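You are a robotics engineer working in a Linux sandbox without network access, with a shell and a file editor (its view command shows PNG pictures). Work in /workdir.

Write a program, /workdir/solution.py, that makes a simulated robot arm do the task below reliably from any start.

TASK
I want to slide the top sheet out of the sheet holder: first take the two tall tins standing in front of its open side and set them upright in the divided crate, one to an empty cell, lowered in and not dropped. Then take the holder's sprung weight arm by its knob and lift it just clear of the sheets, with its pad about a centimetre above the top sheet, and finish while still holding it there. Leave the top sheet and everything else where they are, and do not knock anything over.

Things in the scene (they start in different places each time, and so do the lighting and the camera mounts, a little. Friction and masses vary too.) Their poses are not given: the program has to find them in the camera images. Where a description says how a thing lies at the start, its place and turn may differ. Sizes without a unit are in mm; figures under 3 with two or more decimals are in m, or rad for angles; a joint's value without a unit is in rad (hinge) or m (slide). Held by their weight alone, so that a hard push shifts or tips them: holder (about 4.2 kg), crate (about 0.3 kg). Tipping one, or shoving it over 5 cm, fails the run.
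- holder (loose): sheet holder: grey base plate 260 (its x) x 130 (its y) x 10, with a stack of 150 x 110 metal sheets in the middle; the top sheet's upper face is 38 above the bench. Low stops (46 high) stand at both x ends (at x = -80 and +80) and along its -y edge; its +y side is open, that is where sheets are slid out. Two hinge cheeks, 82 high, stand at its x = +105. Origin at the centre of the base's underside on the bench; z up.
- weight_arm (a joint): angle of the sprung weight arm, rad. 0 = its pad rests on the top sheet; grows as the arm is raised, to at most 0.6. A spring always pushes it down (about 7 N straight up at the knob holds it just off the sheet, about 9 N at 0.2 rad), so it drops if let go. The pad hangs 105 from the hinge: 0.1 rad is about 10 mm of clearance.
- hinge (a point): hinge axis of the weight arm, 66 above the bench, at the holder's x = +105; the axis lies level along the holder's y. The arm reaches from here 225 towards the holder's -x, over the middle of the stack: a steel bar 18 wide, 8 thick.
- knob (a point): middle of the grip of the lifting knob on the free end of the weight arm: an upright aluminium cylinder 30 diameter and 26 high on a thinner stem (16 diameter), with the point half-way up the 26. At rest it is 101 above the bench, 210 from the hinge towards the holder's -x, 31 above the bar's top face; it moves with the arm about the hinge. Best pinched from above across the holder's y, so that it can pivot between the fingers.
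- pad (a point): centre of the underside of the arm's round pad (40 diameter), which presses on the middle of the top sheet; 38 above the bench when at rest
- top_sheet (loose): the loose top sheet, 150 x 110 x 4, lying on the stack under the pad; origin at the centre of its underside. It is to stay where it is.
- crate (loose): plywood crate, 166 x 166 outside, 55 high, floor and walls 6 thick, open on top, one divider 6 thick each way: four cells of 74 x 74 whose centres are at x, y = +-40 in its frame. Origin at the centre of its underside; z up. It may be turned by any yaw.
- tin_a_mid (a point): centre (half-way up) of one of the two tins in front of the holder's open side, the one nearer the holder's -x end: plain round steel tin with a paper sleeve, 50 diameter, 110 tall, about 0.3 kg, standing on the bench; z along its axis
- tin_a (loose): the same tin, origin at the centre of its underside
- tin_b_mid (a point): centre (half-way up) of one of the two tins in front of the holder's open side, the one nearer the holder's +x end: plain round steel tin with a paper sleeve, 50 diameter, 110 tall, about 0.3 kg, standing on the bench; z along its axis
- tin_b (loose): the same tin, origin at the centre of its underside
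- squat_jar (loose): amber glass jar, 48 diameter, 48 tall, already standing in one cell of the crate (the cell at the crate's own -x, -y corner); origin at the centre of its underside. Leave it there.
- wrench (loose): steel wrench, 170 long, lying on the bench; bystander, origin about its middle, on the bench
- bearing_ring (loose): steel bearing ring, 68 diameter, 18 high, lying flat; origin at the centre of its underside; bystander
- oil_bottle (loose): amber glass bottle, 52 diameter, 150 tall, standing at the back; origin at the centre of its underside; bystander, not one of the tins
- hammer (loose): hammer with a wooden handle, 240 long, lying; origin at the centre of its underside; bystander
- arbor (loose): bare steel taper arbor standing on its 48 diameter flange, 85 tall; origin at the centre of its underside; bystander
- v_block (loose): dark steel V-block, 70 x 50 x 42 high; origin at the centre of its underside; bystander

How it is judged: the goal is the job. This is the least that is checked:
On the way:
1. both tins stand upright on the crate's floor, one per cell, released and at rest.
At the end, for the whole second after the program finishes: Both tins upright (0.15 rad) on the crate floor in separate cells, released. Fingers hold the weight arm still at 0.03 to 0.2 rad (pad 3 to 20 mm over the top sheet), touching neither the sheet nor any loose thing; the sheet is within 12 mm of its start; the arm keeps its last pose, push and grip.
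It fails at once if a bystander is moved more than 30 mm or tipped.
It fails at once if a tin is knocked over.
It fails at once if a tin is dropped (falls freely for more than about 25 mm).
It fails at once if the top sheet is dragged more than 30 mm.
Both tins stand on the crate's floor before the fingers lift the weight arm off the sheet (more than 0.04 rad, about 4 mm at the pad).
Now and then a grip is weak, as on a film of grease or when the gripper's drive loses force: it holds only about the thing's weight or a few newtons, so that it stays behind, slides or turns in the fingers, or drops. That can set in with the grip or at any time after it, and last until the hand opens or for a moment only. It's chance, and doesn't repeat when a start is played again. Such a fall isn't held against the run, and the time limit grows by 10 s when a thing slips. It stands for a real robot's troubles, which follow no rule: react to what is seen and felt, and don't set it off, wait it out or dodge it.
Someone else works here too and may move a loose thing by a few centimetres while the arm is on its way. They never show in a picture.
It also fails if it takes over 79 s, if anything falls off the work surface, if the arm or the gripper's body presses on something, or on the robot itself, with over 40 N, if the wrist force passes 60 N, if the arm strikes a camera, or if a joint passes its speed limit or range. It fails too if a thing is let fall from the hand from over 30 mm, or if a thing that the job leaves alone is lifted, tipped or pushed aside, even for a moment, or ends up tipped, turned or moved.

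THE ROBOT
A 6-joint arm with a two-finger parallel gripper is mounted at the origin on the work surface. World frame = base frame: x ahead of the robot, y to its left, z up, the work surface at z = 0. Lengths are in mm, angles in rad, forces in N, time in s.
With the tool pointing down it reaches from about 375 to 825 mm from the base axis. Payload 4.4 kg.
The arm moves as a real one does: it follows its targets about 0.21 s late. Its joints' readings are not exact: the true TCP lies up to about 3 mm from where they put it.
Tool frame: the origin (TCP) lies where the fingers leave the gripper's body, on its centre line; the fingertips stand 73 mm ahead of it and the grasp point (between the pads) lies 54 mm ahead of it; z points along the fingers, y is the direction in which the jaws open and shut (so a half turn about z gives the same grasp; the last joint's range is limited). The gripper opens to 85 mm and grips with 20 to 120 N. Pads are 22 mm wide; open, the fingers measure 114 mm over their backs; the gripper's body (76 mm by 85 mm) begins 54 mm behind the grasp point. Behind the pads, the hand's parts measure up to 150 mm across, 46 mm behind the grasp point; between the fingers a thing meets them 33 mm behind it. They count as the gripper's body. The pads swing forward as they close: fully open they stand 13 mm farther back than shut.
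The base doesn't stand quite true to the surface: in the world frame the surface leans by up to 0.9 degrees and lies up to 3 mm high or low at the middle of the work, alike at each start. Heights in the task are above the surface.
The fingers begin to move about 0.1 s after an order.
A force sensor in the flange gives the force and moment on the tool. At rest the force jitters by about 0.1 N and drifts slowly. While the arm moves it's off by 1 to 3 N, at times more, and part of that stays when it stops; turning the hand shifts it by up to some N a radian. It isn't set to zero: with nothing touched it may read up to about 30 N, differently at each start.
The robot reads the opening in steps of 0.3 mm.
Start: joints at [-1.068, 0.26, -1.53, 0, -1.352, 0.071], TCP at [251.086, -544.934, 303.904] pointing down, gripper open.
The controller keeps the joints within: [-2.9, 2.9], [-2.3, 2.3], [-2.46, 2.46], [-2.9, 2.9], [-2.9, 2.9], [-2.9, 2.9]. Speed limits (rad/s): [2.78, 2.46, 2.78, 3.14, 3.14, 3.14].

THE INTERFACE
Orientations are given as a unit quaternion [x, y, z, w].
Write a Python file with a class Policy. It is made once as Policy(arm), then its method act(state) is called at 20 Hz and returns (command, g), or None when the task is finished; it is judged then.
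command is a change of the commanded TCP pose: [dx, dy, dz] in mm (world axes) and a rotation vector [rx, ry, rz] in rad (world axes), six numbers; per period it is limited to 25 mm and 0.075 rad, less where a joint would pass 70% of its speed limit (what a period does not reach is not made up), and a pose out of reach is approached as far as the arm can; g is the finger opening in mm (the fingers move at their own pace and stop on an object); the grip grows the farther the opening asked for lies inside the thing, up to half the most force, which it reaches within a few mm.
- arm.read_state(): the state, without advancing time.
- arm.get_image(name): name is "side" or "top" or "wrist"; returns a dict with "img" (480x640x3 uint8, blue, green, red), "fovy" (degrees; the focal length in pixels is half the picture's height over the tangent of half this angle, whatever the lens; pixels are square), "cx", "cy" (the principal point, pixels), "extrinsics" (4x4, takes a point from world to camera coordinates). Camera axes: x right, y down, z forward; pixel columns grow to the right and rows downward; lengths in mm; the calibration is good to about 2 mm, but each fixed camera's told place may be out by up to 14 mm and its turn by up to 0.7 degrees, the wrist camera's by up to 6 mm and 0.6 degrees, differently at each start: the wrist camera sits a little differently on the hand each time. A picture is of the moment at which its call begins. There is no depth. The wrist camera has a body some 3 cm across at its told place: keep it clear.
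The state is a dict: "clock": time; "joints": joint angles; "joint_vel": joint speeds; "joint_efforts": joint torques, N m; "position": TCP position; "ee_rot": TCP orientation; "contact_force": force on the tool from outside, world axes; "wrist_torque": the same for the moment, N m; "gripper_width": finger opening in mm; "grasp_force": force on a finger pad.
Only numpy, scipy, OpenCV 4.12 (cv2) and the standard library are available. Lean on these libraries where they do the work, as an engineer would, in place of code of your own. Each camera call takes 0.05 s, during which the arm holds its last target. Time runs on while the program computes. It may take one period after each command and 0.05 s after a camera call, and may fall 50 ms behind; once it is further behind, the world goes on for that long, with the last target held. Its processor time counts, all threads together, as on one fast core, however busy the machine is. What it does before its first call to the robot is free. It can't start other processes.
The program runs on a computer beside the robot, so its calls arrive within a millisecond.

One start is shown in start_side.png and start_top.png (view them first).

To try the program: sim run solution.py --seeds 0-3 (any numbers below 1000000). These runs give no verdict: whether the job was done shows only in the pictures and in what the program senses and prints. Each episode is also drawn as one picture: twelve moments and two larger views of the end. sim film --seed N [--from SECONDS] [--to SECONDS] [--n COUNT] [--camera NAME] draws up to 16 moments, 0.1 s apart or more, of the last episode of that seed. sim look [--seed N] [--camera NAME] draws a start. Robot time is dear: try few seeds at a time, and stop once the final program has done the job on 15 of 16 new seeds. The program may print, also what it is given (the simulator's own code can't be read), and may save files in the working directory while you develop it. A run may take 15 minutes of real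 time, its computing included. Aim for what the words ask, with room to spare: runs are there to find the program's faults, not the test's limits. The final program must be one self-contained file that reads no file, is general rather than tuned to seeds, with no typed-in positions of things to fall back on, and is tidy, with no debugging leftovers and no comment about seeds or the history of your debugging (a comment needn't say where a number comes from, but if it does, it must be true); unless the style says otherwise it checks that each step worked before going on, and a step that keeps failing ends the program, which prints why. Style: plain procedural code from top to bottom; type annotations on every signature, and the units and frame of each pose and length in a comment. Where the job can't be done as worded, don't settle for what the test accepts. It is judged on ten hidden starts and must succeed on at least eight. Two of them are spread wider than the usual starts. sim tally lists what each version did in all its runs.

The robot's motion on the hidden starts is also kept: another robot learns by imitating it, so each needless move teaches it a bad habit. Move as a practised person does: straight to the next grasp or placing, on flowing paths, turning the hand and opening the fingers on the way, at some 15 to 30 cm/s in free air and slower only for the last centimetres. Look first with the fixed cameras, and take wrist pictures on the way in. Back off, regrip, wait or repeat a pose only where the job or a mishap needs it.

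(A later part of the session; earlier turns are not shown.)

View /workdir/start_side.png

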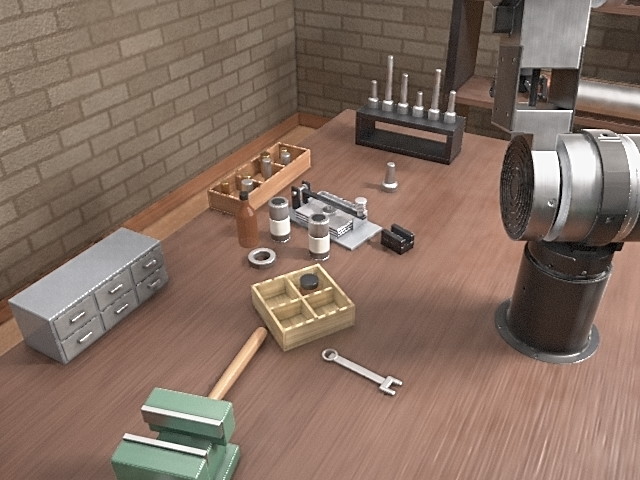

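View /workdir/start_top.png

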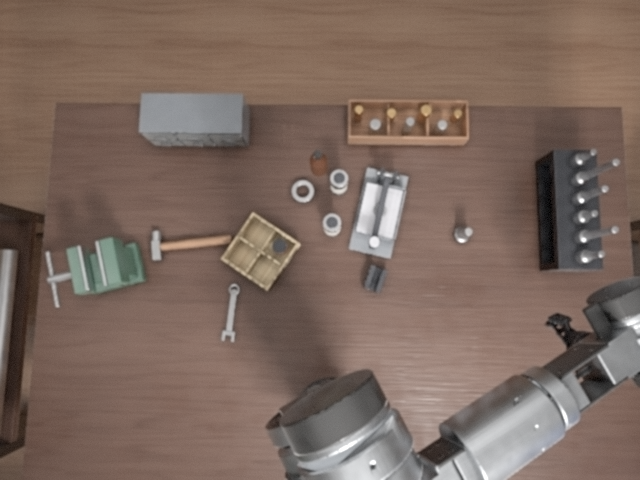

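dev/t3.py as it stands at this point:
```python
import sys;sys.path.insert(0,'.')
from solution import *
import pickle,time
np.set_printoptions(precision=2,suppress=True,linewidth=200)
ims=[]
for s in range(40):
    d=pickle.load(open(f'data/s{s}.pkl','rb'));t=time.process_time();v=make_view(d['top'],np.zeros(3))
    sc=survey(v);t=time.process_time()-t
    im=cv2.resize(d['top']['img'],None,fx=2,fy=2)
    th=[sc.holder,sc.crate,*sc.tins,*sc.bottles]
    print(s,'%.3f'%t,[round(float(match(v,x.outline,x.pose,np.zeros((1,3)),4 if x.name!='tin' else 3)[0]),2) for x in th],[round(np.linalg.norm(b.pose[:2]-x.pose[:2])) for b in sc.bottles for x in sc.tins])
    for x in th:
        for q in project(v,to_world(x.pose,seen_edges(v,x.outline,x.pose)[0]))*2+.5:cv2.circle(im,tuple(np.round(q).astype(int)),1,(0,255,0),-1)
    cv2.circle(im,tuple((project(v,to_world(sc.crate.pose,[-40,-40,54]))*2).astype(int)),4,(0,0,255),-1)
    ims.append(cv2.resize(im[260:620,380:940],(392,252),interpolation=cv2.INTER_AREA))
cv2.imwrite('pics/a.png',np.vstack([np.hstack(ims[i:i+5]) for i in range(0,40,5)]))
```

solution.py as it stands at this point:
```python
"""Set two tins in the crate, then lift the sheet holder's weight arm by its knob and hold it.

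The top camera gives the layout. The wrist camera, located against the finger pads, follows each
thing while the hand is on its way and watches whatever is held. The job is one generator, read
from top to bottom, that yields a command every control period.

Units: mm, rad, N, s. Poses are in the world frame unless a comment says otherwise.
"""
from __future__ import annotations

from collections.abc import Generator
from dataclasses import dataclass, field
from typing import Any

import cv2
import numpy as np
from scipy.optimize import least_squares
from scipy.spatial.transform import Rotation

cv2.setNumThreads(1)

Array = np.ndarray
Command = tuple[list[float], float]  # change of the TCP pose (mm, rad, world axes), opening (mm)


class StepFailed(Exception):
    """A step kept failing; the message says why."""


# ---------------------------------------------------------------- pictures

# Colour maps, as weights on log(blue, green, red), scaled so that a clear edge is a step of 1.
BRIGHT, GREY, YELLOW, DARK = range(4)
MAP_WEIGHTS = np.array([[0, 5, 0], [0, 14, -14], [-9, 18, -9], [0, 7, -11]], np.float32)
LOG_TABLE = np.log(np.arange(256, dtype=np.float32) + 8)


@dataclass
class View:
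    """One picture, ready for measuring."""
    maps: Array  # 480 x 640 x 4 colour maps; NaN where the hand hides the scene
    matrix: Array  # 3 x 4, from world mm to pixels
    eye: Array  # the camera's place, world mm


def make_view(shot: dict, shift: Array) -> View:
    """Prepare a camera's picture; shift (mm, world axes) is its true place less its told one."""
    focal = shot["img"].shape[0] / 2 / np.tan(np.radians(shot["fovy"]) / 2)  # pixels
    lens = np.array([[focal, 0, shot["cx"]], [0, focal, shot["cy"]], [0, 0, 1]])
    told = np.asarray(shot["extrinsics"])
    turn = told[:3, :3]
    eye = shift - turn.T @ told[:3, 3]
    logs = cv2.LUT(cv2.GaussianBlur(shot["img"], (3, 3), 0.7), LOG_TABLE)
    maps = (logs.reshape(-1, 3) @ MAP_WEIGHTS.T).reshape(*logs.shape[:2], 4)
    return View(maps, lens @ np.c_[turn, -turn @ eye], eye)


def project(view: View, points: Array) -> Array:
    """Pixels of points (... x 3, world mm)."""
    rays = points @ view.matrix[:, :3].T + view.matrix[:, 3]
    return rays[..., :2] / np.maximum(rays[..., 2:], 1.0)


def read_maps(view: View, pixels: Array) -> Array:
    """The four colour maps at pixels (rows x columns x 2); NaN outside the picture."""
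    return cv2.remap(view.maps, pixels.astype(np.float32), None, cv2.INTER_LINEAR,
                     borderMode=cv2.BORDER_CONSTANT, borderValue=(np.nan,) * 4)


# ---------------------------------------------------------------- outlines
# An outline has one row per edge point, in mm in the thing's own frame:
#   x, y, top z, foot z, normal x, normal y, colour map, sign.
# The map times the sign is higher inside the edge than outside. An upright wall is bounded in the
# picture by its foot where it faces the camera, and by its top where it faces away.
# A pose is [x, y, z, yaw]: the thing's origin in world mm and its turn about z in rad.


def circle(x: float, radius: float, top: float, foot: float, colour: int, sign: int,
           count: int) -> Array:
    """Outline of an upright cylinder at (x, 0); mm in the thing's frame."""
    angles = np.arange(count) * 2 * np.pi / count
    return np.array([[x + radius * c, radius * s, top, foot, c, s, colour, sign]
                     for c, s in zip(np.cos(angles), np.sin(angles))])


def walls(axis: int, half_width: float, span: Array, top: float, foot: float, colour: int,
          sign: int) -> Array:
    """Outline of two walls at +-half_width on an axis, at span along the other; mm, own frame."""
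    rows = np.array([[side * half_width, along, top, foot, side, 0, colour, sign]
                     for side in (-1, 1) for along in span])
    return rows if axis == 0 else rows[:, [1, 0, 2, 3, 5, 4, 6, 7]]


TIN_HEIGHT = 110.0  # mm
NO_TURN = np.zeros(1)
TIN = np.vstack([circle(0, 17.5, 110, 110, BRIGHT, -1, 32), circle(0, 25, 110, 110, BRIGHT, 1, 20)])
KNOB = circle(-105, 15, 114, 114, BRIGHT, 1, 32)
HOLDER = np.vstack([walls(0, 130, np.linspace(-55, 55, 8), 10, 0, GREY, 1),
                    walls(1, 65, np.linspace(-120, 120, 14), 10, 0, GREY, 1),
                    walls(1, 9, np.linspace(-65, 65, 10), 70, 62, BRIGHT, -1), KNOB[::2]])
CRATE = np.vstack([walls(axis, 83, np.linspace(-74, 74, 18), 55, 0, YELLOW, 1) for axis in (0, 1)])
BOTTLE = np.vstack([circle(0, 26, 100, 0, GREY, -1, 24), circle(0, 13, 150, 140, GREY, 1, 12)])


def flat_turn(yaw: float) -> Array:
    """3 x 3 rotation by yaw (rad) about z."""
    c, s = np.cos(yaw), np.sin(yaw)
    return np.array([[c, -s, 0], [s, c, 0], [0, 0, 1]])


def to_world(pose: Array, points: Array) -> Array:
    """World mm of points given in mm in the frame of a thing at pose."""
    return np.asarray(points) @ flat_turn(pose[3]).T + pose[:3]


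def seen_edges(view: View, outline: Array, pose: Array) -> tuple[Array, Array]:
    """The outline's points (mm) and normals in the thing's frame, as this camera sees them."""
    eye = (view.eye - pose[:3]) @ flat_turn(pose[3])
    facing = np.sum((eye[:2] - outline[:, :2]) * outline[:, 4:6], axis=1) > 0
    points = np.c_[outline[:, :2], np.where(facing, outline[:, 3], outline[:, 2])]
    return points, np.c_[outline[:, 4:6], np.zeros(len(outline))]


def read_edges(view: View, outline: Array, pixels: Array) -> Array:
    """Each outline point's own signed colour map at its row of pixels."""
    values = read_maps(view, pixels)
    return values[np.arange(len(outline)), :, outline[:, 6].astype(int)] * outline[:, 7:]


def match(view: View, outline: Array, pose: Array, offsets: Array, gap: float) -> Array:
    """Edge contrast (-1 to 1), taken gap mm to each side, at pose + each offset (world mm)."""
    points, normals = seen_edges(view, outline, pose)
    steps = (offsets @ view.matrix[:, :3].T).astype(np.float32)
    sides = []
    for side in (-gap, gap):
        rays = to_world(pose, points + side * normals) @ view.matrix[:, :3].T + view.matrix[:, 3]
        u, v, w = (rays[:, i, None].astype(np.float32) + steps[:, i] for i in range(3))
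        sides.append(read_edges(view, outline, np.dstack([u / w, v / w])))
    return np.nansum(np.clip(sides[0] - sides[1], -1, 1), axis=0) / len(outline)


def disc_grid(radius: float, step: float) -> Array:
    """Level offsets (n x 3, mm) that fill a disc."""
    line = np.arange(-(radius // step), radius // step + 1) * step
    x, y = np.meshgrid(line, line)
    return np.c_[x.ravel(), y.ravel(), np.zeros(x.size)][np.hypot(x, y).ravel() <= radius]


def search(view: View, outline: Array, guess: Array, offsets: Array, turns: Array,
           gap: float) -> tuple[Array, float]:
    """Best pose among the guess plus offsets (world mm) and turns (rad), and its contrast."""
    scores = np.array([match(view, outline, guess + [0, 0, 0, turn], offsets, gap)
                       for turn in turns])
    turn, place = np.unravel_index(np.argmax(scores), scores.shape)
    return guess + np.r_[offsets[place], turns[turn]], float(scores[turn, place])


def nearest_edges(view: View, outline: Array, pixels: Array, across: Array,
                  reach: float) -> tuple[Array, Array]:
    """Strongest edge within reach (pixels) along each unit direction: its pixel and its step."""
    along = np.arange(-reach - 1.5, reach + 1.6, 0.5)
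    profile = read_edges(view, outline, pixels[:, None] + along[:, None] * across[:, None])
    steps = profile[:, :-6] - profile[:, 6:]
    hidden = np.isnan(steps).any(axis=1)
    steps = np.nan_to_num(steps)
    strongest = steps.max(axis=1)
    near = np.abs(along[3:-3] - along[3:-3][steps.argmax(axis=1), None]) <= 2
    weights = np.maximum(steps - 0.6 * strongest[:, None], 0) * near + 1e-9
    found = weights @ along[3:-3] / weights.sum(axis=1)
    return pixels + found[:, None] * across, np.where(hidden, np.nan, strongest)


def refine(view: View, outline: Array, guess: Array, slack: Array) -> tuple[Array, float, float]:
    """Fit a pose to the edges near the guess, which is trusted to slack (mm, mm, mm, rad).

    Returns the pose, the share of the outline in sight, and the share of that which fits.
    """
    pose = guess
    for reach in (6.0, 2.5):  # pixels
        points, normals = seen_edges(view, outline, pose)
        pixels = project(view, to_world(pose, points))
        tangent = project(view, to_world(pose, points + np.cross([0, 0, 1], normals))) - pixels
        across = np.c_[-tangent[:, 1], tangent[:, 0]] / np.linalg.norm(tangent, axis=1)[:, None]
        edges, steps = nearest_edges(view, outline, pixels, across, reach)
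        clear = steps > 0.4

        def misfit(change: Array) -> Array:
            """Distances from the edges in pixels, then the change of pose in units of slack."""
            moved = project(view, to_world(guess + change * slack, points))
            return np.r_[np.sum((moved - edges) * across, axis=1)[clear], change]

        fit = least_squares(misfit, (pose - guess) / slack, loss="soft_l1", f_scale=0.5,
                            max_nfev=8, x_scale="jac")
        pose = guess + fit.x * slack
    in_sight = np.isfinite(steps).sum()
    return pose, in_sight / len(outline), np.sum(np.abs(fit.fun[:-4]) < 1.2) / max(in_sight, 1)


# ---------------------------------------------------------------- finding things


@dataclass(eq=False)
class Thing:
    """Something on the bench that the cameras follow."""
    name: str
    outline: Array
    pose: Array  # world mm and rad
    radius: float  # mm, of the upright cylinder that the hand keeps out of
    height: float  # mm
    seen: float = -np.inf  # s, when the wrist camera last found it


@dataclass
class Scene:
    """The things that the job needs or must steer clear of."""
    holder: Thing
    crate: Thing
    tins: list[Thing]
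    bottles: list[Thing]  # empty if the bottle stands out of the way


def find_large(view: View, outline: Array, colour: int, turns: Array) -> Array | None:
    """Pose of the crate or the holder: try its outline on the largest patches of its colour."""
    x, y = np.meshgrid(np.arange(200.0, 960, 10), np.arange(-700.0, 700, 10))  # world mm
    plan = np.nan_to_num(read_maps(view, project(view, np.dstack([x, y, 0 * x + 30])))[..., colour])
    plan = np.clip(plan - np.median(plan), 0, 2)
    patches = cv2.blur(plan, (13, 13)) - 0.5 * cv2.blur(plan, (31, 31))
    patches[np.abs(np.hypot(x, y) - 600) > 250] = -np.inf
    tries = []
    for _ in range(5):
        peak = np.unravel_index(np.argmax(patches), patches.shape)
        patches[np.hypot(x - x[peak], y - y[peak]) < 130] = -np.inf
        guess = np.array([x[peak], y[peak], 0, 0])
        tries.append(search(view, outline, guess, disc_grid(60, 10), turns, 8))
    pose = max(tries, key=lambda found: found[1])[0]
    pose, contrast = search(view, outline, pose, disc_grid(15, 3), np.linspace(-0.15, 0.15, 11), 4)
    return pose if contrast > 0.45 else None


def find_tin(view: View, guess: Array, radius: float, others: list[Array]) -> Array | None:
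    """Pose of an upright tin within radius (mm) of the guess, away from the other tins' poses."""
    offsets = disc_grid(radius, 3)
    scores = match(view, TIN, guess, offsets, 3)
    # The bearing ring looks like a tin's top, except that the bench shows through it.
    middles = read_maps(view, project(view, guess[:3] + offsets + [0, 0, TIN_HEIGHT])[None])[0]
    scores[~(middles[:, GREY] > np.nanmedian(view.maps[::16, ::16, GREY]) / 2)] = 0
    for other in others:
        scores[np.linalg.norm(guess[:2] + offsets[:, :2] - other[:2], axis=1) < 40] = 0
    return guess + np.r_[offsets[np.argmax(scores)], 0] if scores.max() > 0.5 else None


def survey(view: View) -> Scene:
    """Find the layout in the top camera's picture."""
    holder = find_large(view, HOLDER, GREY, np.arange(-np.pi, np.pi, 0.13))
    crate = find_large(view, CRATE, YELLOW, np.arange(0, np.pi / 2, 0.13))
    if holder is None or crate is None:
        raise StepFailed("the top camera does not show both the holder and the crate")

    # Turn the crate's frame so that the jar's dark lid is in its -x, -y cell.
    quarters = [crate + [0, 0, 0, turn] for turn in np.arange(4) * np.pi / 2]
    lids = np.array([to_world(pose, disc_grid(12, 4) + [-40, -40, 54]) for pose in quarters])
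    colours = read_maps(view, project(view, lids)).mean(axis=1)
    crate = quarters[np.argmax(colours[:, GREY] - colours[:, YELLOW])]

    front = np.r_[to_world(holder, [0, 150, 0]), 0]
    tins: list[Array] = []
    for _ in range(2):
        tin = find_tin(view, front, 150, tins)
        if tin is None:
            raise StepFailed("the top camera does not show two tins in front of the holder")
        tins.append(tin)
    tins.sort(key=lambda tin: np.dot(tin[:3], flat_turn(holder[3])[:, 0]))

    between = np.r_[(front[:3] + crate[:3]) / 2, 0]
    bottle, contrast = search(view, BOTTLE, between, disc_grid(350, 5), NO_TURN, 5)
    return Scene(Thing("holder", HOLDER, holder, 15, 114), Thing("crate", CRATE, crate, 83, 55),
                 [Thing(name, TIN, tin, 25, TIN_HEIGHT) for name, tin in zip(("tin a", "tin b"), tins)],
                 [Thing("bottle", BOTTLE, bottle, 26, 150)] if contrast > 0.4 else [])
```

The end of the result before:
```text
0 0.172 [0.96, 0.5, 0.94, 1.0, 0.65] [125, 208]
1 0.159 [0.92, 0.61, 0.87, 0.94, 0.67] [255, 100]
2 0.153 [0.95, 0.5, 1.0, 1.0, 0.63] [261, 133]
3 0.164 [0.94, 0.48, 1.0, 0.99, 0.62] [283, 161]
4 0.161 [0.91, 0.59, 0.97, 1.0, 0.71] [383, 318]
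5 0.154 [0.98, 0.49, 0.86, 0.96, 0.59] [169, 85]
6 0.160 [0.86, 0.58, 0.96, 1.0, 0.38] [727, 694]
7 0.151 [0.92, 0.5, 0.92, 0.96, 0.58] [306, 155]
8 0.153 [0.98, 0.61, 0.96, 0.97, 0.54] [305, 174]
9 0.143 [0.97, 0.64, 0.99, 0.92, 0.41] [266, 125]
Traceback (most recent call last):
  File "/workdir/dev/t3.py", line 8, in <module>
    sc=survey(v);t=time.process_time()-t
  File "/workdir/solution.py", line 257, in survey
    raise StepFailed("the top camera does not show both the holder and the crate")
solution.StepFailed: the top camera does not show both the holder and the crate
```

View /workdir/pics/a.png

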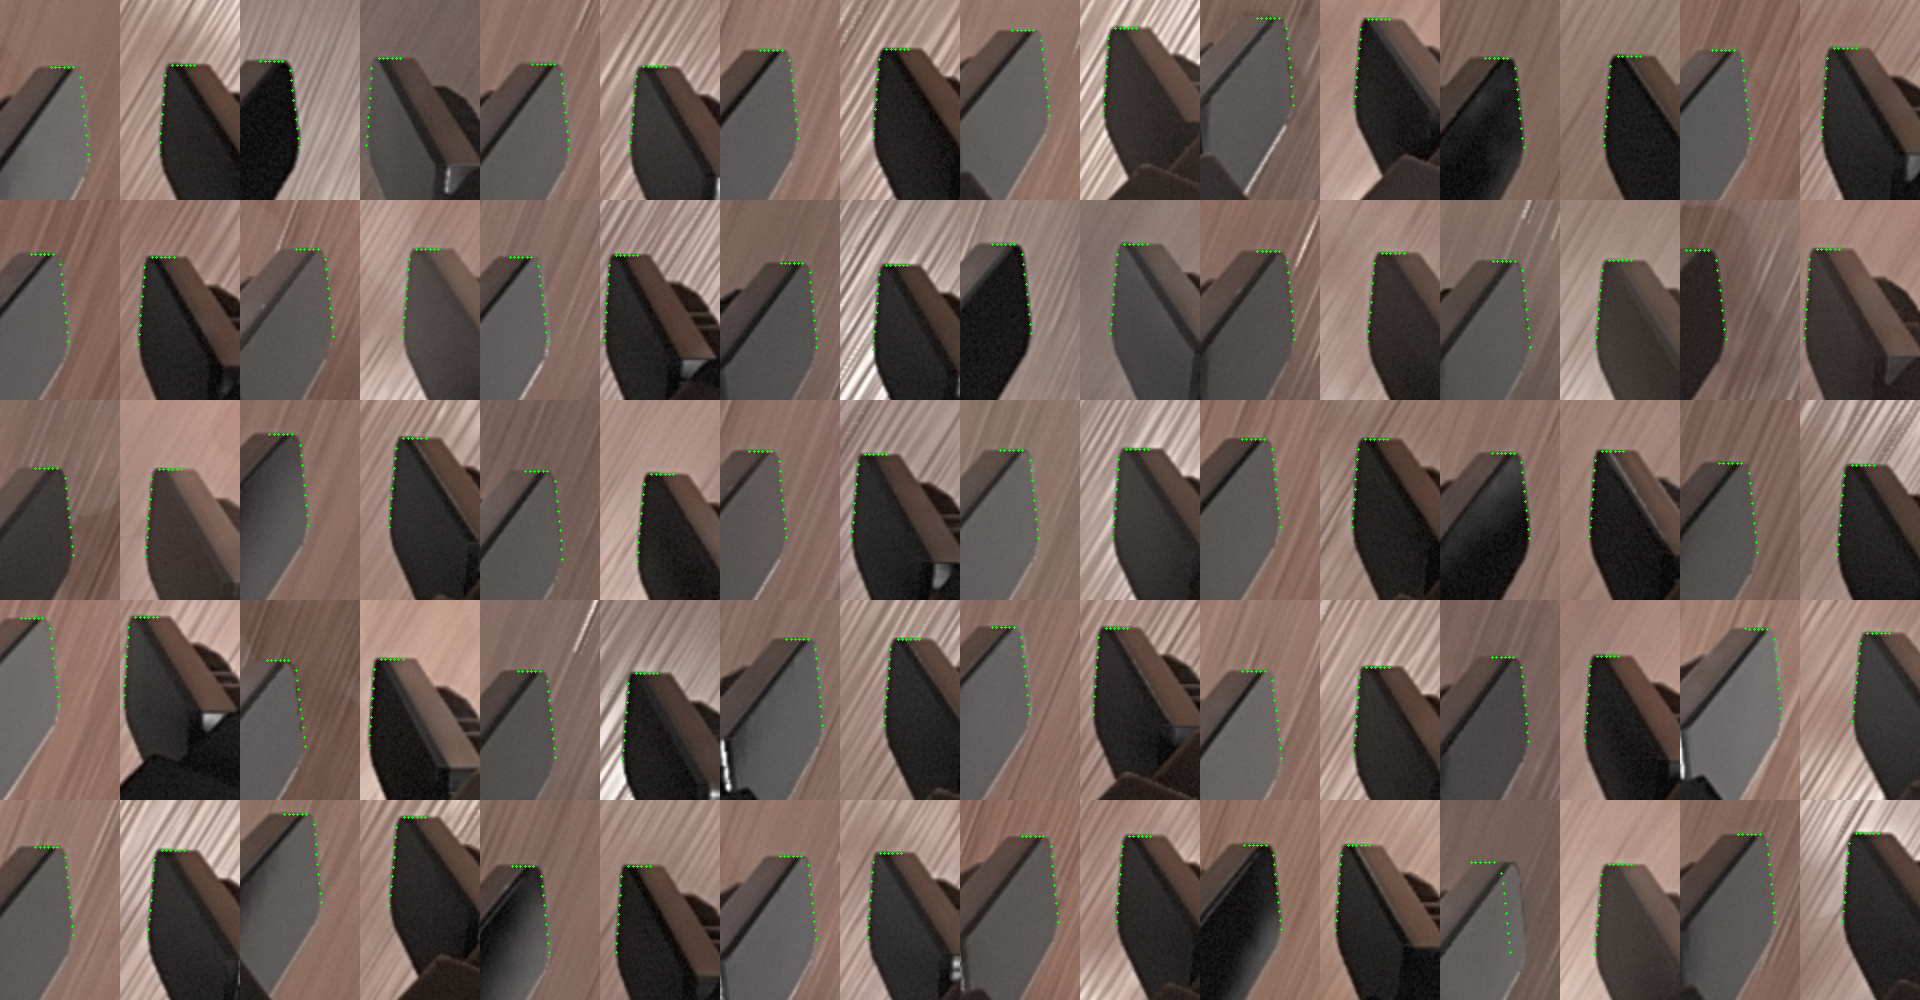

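```bash
cd /workdir; python3 - <<'E'
s=open('dev/tail.py').read()
s=s.replace('''    pose = max(tries, key=lambda found: found[1])[0]
    pose, contrast = search(view, outline, pose, disc_grid(15, 3), np.linspace(-0.15, 0.15, 11), 4)
    return pose if contrast > 0.45 else None''','''    pose, contrast = max(tries, key=lambda found: found[1])
    print('%.2f'%contrast, np.sort([t[1] for t in tries])[::-1],end=' ')
    pose, _ = search(view, outline, pose, disc_grid(15, 3), np.linspace(-0.15, 0.15, 11), 4)
    return pose if contrast > 0.45 else None''')
s=s.replace("disc_grid(350, 5), NO_TURN, 5)","disc_grid(350, 6), NO_TURN, 9);print('B%.2f'%contrast,end=' ')")
open('dev/tail.py','w').write(s)
E
cat dev/head.py dev/mid.py dev/tail.py > solution.py;OMP_NUM_THREADS=1 python3 dev/t3.py
```

View /workdir/pics/a.png

```text
0.98 [0.98 0.56 0.56 0.51 0.51] 0.81 [0.81 0.77 0.35 0.31 0.28] B0.70 0 0.155 [0.96, 0.5, 0.94, 1.0, 0.56] [119, 205]
0.98 [0.98 0.53 0.47 0.44 0.34] 0.90 [0.9  0.65 0.38 0.33 0.27] B0.73 1 0.157 [0.92, 0.61, 0.87, 0.94, 0.45] [246, 92]
0.94 [0.94 0.93 0.52 0.48 0.44] 0.80 [0.8  0.79 0.47 0.35 0.33] B0.81 2 0.152 [0.95, 0.5, 1.0, 1.0, 0.63] [259, 131]
0.96 [0.96 0.56 0.53 0.49 0.41] 0.82 [0.82 0.75 0.31 0.28 0.22] B0.73 3 0.143 [0.94, 0.48, 1.0, 0.99, 0.55] [275, 153]
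0.90 [0.9  0.62 0.62 0.48 0.38] 0.89 [0.89 0.75 0.33 0.3  0.29] B0.79 4 0.151 [0.91, 0.59, 0.97, 1.0, 0.57] [378, 315]
0.99 [0.99 0.6  0.54 0.5  0.37] 0.76 [0.76 0.76 0.29 0.22 0.16] B0.68 5 0.153 [0.98, 0.49, 0.86, 0.96, 0.51] [165, 82]
0.92 [0.92 0.54 0.53 0.48 0.32] 0.72 [0.72 0.61 0.26 0.21 0.18] B0.48 6 0.149 [0.86, 0.58, 0.96, 1.0, 0.36] [727, 693]
0.91 [0.91 0.58 0.51 0.47 0.44] 0.83 [0.83 0.75 0.37 0.36 0.28] B0.66 7 0.152 [0.92, 0.5, 0.92, 0.96, 0.4] [297, 148]
1.00 [1.   0.7  0.57 0.54 0.5 ] 0.96 [0.96 0.78 0.42 0.34 0.22] B0.72 8 0.152 [0.98, 0.61, 0.96, 0.97, 0.42] [300, 169]
0.93 [0.93 0.58 0.56 0.54 0.43] 0.91 [0.91 0.79 0.4  0.39 0.34] B0.58 9 0.158 [0.97, 0.64, 0.99, 0.92, 0.4] [264, 123]
0.95 [0.95 0.87 0.64 0.49 0.37] 0.78 [0.78 0.75 0.35 0.32 0.31] B0.78 10 0.157 [0.97, 0.44, 0.88, 1.0, 0.5] [227, 97]
0.98 [0.98 0.59 0.55 0.54 0.36] 0.81 [0.81 0.78 0.44 0.31 0.27] B0.73 11 0.155 [0.98, 0.59, 0.95, 0.99, 0.68] [119, 138]
0.99 [0.99 0.6  0.55 0.46 0.36] 0.85 [0.85 0.71 0.25 0.24 0.2 ] B0.74 12 0.146 [0.95, 0.55, 0.91, 0.97, 0.46] [183, 162]
0.94 [0.94 0.56 0.56 0.51 0.46] 0.74 [0.74 0.69 0.41 0.36 0.31] B0.47 13 0.150 [0.98, 0.59, 0.96, 1.0, 0.4] [587, 664]
0.99 [0.99 0.56 0.55 0.55 0.39] 0.70 [0.7  0.67 0.27 0.25 0.22] B0.77 14 0.145 [0.94, 0.42, 0.87, 0.97, 0.53] [228, 156]
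0.92 [0.92 0.54 0.51 0.5  0.43] 0.78 [0.78 0.65 0.39 0.38 0.32] 
Traceback (most recent call last):
  File "/workdir/dev/t3.py", line 8, in <module>
    sc=survey(v);t=time.process_time()-t
  File "/workdir/solution.py", line 271, in survey
    raise StepFailed("the top camera does not show two tins in front of the holder")
solution.StepFailed: the top camera does not show two tins in front of the holder
```

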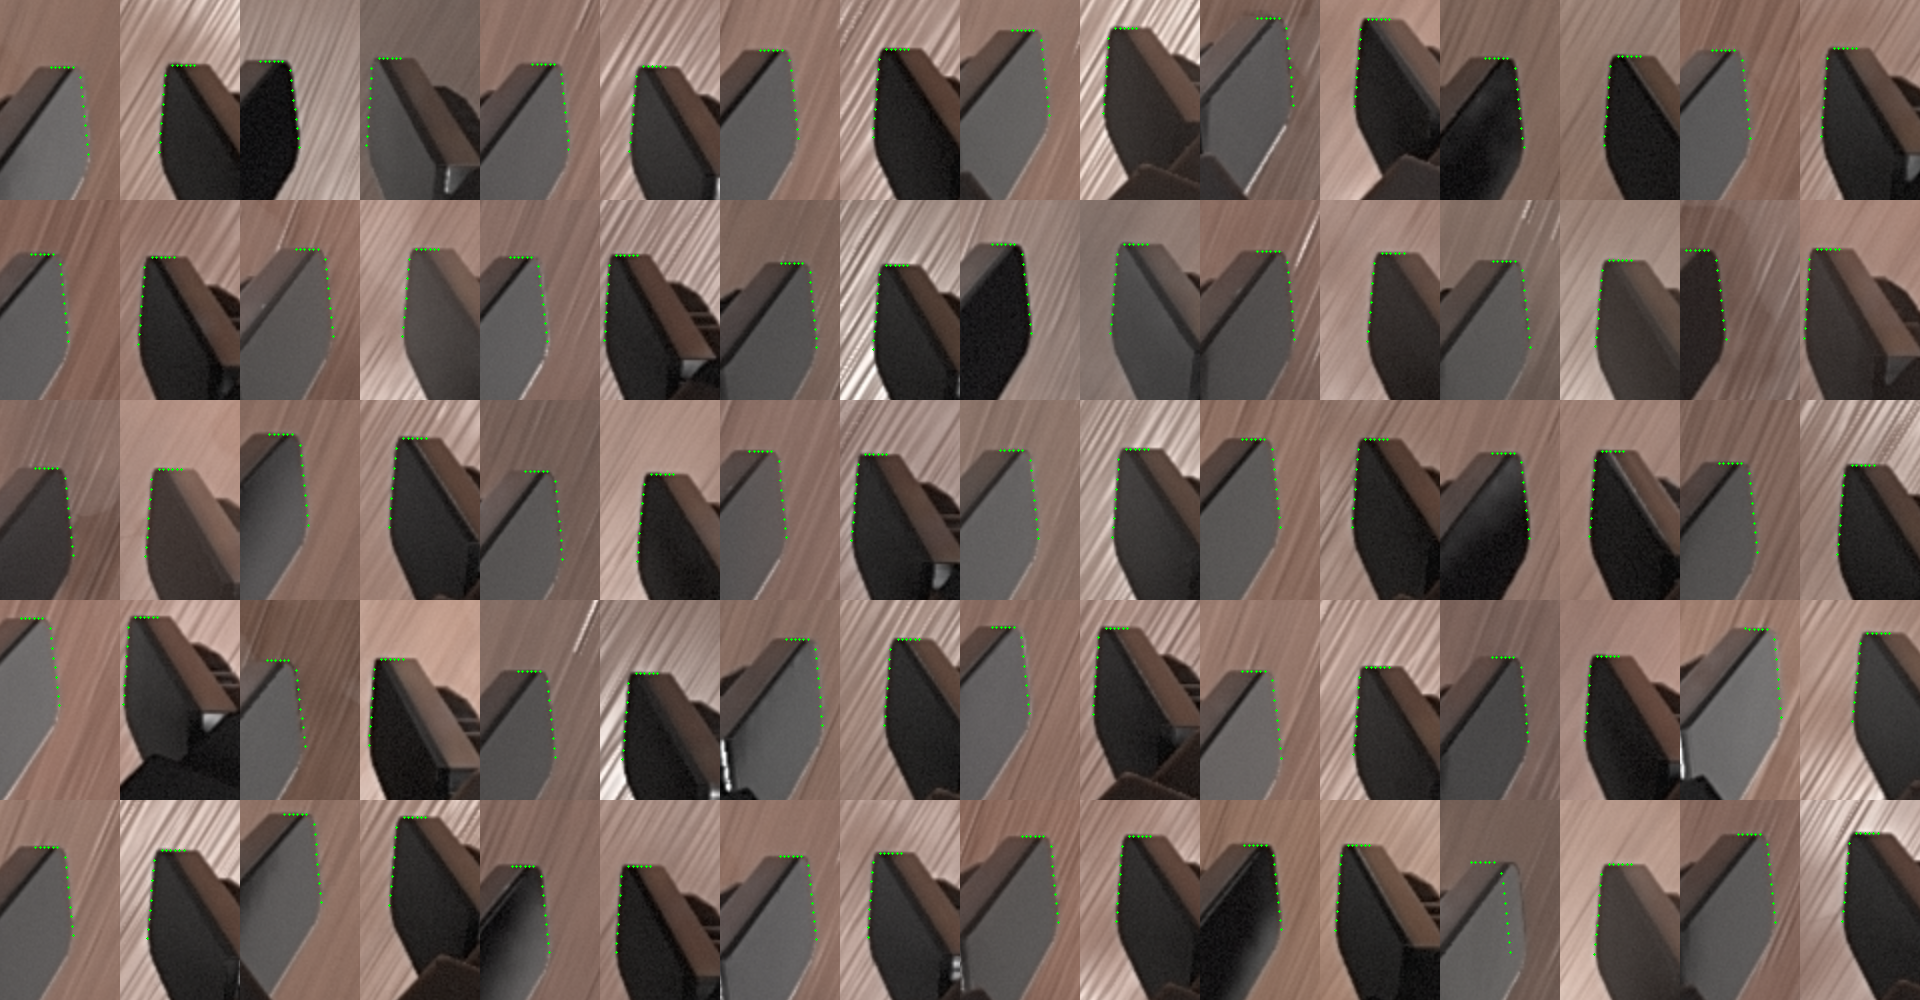

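```bash
cd /workdir; python3 - <<'E'
s=open('dev/tail.py').read()
s=s.replace('''    print('%.2f'%contrast, np.sort([t[1] for t in tries])[::-1],end=' ')
    pose, _ = search(view, outline, pose, disc_grid(15, 3), np.linspace(-0.15, 0.15, 11), 4)
''','''    fine = np.linspace(-0.15, 0.15, 11)
    print('%.2f'%contrast,np.array([search(view, outline, pose, disc_grid(15, 3), f, 4)[1] for f in (fine,fine+np.pi)]),end=' ')
    pose, _ = search(view, outline, pose, disc_grid(15, 3), np.r_[fine, fine + np.pi], 4)
''')
open('dev/tail.py','w').write(s)
s=open('dev/mid.py').read()
s=s.replace("70, 62, BRIGHT, -1), KNOB[::2]])","70, 62, BRIGHT, -1), KNOB])")
open('dev/mid.py','w').write(s)
E
cat dev/head.py dev/mid.py dev/tail.py > solution.py;OMP_NUM_THREADS=1 python3 dev/t3.py
```

```text
0.98 [0.96 0.75] 0.81 [0.5 0.5] B0.70 0 0.181 [0.96, 0.5, 0.94, 1.0, 0.56] [119, 205]
0.99 [0.93 0.75] 0.90 [0.61 0.61] B0.73 1 0.174 [0.93, 0.61, 0.87, 0.94, 0.45] [246, 92]
0.95 [0.96 0.83] 0.80 [0.5 0.5] B0.81 2 0.167 [0.96, 0.5, 1.0, 1.0, 0.63] [259, 131]
0.97 [0.95 0.88] 0.82 [0.48 0.48] B0.73 3 0.172 [0.95, 0.48, 1.0, 0.99, 0.55] [275, 153]
0.88 [0.92 0.85] 0.89 [0.59 0.59] B0.79 4 0.166 [0.92, 0.59, 0.97, 1.0, 0.57] [378, 315]
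0.99 [0.99 0.73] 0.76 [0.49 0.49] B0.68 5 0.167 [0.99, 0.49, 0.86, 0.96, 0.51] [165, 82]
0.92 [0.87 0.68] 0.72 [0.58 0.58] B0.48 6 0.170 [0.87, 0.58, 0.96, 1.0, 0.36] [727, 693]
0.90 [0.85 0.92] 0.83 [0.5 0.5] B0.66 7 0.171 [0.92, 0.5, 0.9, 0.95, 0.4] [297, 150]
1.00 [0.99 0.92] 0.96 [0.61 0.61] B0.72 8 0.169 [0.99, 0.61, 0.96, 0.97, 0.42] [300, 169]
0.92 [0.98 0.92] 0.91 [0.64 0.64] B0.58 9 0.170 [0.98, 0.64, 0.99, 0.92, 0.4] [264, 123]
0.95 [0.97 0.74] 0.78 [0.44 0.44] B0.78 10 0.170 [0.97, 0.44, 0.88, 1.0, 0.5] [227, 97]
0.98 [0.98 0.81] 0.81 [0.59 0.59] B0.73 11 0.169 [0.98, 0.59, 0.95, 0.99, 0.68] [119, 138]
0.99 [0.95 0.74] 0.85 [0.55 0.55] B0.74 12 0.173 [0.95, 0.55, 0.91, 0.97, 0.46] [183, 162]
0.91 [0.98 0.78] 0.74 [0.59 0.59] B0.47 13 0.172 [0.98, 0.59, 0.96, 1.0, 0.4] [587, 664]
0.99 [0.95 0.78] 0.70 [0.42 0.42] B0.77 14 0.171 [0.95, 0.42, 0.87, 0.97, 0.53] [228, 156]
0.92 [0.8  0.97] 0.78 [0.43 0.43] B0.60 15 0.168 [0.97, 0.43, 0.95, 0.95, 0.33] [206, 81]
0.99 [0.98 0.82] 0.90 [0.62 0.62] B0.76 16 0.173 [0.98, 0.62, 0.91, 0.95, 0.43] [187, 106]
0.98 [0.92 0.76] 0.76 [0.42 0.42] B0.77 17 0.176 [0.92, 0.42, 0.9, 0.99, 0.49] [252, 159]
1.00 [1.   0.78] 0.77 [0.46 0.46] B0.74 18 0.179 [1.0, 0.46, 0.92, 0.97, 0.54] [163, 73]
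0.97 [1.   0.84] 0.90 [0.59 0.59] B0.67 19 0.177 [1.0, 0.59, 0.97, 1.0, 0.54] [176, 119]
0.99 [0.91 0.78] 0.80 [0.61 0.61] B0.78 20 0.178 [0.91, 0.61, 0.97, 0.98, 0.69] [249, 176]
0.91 [0.96 0.83] 0.79 [0.47 0.47] B0.58 21 0.175 [0.96, 0.47, 0.99, 0.99, 0.39] [144, 108]
0.95 [0.91 0.86] 0.79 [0.51 0.51] B0.72 22 0.177 [0.91, 0.51, 0.96, 0.97, 0.45] [328, 189]
0.98 [0.99 0.84] 0.88 [0.56 0.56] B0.77 23 0.176 [0.99, 0.56, 0.89, 0.97, 0.5] [225, 112]
1.00 [0.98 0.8 ] 0.91 [0.59 0.59] B0.70 24 0.175 [0.98, 0.59, 0.89, 0.98, 0.46] [201, 155]
0.95 [0.95 0.77] 0.78 [0.54 0.54] B0.47 25 0.179 [0.95, 0.54, 0.9, 0.9, 0.3] [689, 680]
0.95 [0.93 0.83] 0.77 [0.59 0.59] B0.51 26 0.182 [0.93, 0.59, 1.0, 0.96, 0.38] [650, 632]
0.93 [0.96 0.78] 0.83 [0.63 0.63] B0.74 27 0.174 [0.96, 0.63, 0.94, 0.97, 0.69] [188, 89]
0.96 [0.99 0.76] 0.77 [0.45 0.45] B0.71 28 0.180 [0.99, 0.45, 0.97, 1.0, 0.55] [97, 182]
0.99 [0.96 0.78] 0.78 [0.46 0.46] B0.74 29 0.177 [0.96, 0.46, 0.95, 0.99, 0.54] [225, 100]
0.92 [0.86 0.96] 0.93 [0.63 0.63] B0.64 30 0.178 [0.96, 0.63, 0.95, 0.95, 0.44] [258, 112]
0.92 [0.79 0.91] 0.76 [0.64 0.64] B0.51 31 0.178 [0.91, 0.64, 1.0, 1.0, 0.36] [717, 722]
0.91 [0.95 0.79] 0.76 [0.43 0.43] B0.78 32 0.170 [0.95, 0.43, 0.94, 0.97, 0.55] [277, 164]
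0.96 [0.88 0.71] 0.91 [0.55 0.55] B0.81 33 0.180 [0.88, 0.55, 0.86, 0.97, 0.62] [187, 71]
0.97 [0.94 0.83] 0.71 [0.41 0.41] B0.71 34 0.178 [0.94, 0.41, 0.99, 0.94, 0.43] [294, 213]
0.95 [0.92 0.84] 0.68 [0.54 0.54] B0.48 35 0.170 [0.92, 0.54, 0.99, 0.96, 0.37] [644, 614]
0.97 [0.98 0.84] 0.85 [0.57 0.57] B0.60 36 0.179 [0.98, 0.57, 0.95, 0.97, 0.46] [231, 147]
0.94 [0.93 0.71] 0.75 [0.61 0.61] B0.49 37 0.177 [0.93, 0.61, 0.88, 0.98, 0.36] [715, 764]
0.91 [0.96 0.77] 0.88 [0.54 0.54] B0.74 38 0.169 [0.96, 0.54, 0.89, 0.91, 0.47] [198, 76]
1.00 [0.96 0.85] 0.92 [0.6 0.6] B0.70 39 0.180 [0.96, 0.6, 0.96, 1.0, 0.44] [241, 116]
```

```bash
cd /workdir; python3 - <<'E'
s=open('dev/tail.py').read()
s=s.replace('''    print('%.2f'%contrast,np.array([search(view, outline, pose, disc_grid(15, 3), f, 4)[1] for f in (fine,fine+np.pi)]),end=' ')
''','').replace('''    fine = np.linspace(-0.15, 0.15, 11)
''','').replace("np.r_[fine, fine + np.pi]","np.linspace(-0.15, 0.15, 11)")
a=s.index("    front = np.r_");b=s.index("    tins.sort")
s=s[:a]+'''    # The holder's two ends look much alike from here; the tins mark its open side.
    for holder in (holder, holder + [0, 0, 0, np.pi]):
        front = np.r_[to_world(holder, [0, 150, 0]), 0]
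        first = find_tin(view, front, 150, [])
        second = None if first is None else find_tin(view, front, 150, [first])
        if second is not None:
            break
    else:
        raise StepFailed("the top camera does not show two tins in front of the holder")
    tins = [first, second]
'''+s[b:]
open('dev/tail.py','w').write(s)
s=open('dev/mid.py').read()
a=s.index("# Colour maps, as");b=s.index("LOG_TABLE =")
s=s[:a]+"BRIGHT, GREY, YELLOW, BLACK = range(4)  # colour maps, scaled so that a clear edge is a step of 1\n"+s[b:]
s=s.replace('''    logs = cv2.LUT(cv2.GaussianBlur(shot["img"], (3, 3), 0.7), LOG_TABLE)
    maps = (logs.reshape(-1, 3) @ MAP_WEIGHTS.T).reshape(*logs.shape[:2], 4)
''','''    blue, green, red = cv2.split(cv2.LUT(cv2.GaussianBlur(shot["img"], (3, 3), 0.7), LOG_TABLE))
    tint = np.abs(red - green)
    maps = cv2.merge([5 * green, -14 * tint, 9 * (green - blue - tint), -4 * red - 7 * tint])
''')
s=s.replace("70, 62, BRIGHT, -1), KNOB])","70, 62, BRIGHT, -1), KNOB[::2]])")
open('dev/mid.py','w').write(s)
E
cat dev/head.py dev/mid.py dev/tail.py > solution.py;OMP_NUM_THREADS=1 python3 dev/t3.py
```

View /workdir/pics/a.png

```text
B0.70 0 0.176 [0.96, 0.5, 0.94, 1.0, 0.56] [119, 205]
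B0.73 1 0.156 [0.9, 0.61, 0.87, 0.94, 0.45] [246, 92]
B0.81 2 0.147 [0.95, 0.5, 1.0, 1.0, 0.63] [259, 131]
B0.73 3 0.153 [0.93, 0.48, 1.0, 0.99, 0.55] [275, 153]
B0.79 4 0.147 [0.91, 0.59, 0.97, 1.0, 0.57] [378, 315]
B0.68 5 0.150 [0.98, 0.49, 0.86, 0.96, 0.52] [165, 80]
B0.77 6 0.150 [0.86, 0.32, 0.96, 1.0, 0.47] [209, 96]
B0.66 7 0.152 [0.92, 0.5, 0.92, 0.96, 0.4] [297, 148]
B0.72 8 0.160 [0.98, 0.61, 0.96, 0.97, 0.42] [300, 169]
B0.58 9 0.153 [0.97, 0.64, 0.99, 0.92, 0.4] [264, 123]
B0.78 10 0.150 [0.97, 0.44, 0.88, 1.0, 0.5] [227, 97]
B0.73 11 0.154 [0.97, 0.48, 0.95, 0.99, 0.57] [117, 139]
B0.74 12 0.151 [0.95, 0.55, 0.91, 0.97, 0.46] [183, 162]
B0.45 13 0.148 [0.97, 0.54, 0.96, 1.0, 0.27] [618, 698]
B0.55 14 0.152 [0.92, 0.56, 0.87, 0.97, 0.23] [661, 713]
B0.61 15 0.158 [0.87, 0.43, 0.95, 0.95, 0.34] [209, 84]
B0.74 16 0.153 [0.99, 0.62, 0.91, 0.95, 0.56] [191, 108]
B0.77 17 0.144 [0.91, 0.42, 0.9, 0.99, 0.49] [252, 159]
B0.74 18 0.152 [0.99, 0.46, 0.92, 0.97, 0.54] [163, 73]
B0.69 19 0.144 [1.0, 0.59, 0.97, 1.0, 0.51] [174, 119]
B0.80 20 0.151 [0.9, 0.44, 0.97, 0.99, 0.6] [247, 176]
B0.58 21 0.150 [0.96, 0.47, 1.0, 0.99, 0.38] [141, 107]
B0.72 22 0.142 [0.82, 0.51, 0.96, 0.97, 0.45] [328, 189]
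B0.77 23 0.147 [0.99, 0.56, 0.89, 0.97, 0.5] [225, 112]
B0.70 24 0.146 [0.98, 0.59, 0.89, 0.98, 0.46] [201, 155]
B0.69 25 0.156 [0.95, 0.43, 0.9, 0.9, 0.39] [260, 149]
B0.73 26 0.149 [0.88, 0.31, 1.0, 0.98, 0.57] [231, 97]
B0.80 27 0.152 [0.96, 0.47, 0.94, 0.97, 0.62] [184, 86]
B0.72 28 0.144 [0.99, 0.45, 0.97, 1.0, 0.46] [97, 183]
B0.74 29 0.156 [0.96, 0.46, 0.95, 0.99, 0.54] [225, 100]
B0.65 30 0.165 [0.81, 0.63, 0.97, 0.95, 0.47] [258, 112]
B0.77 31 0.175 [0.87, 0.41, 1.0, 1.0, 0.5] [201, 78]
B0.78 32 0.150 [0.94, 0.43, 0.94, 0.97, 0.55] [277, 164]
B0.81 33 0.157 [0.87, 0.55, 0.86, 0.97, 0.62] [187, 71]
B0.71 34 0.151 [0.91, 0.41, 0.99, 0.94, 0.43] [294, 213]
B0.68 35 0.165 [0.89, 0.37, 0.99, 0.96, 0.36] [281, 144]
B0.60 36 0.150 [0.98, 0.57, 0.95, 0.97, 0.49] [230, 146]
B0.67 37 0.157 [0.94, 0.37, 0.88, 0.98, 0.53] [198, 70]
B0.73 38 0.149 [0.94, 0.54, 0.89, 0.91, 0.6] [202, 79]
B0.70 39 0.158 [0.96, 0.6, 0.96, 1.0, 0.44] [241, 116]
```

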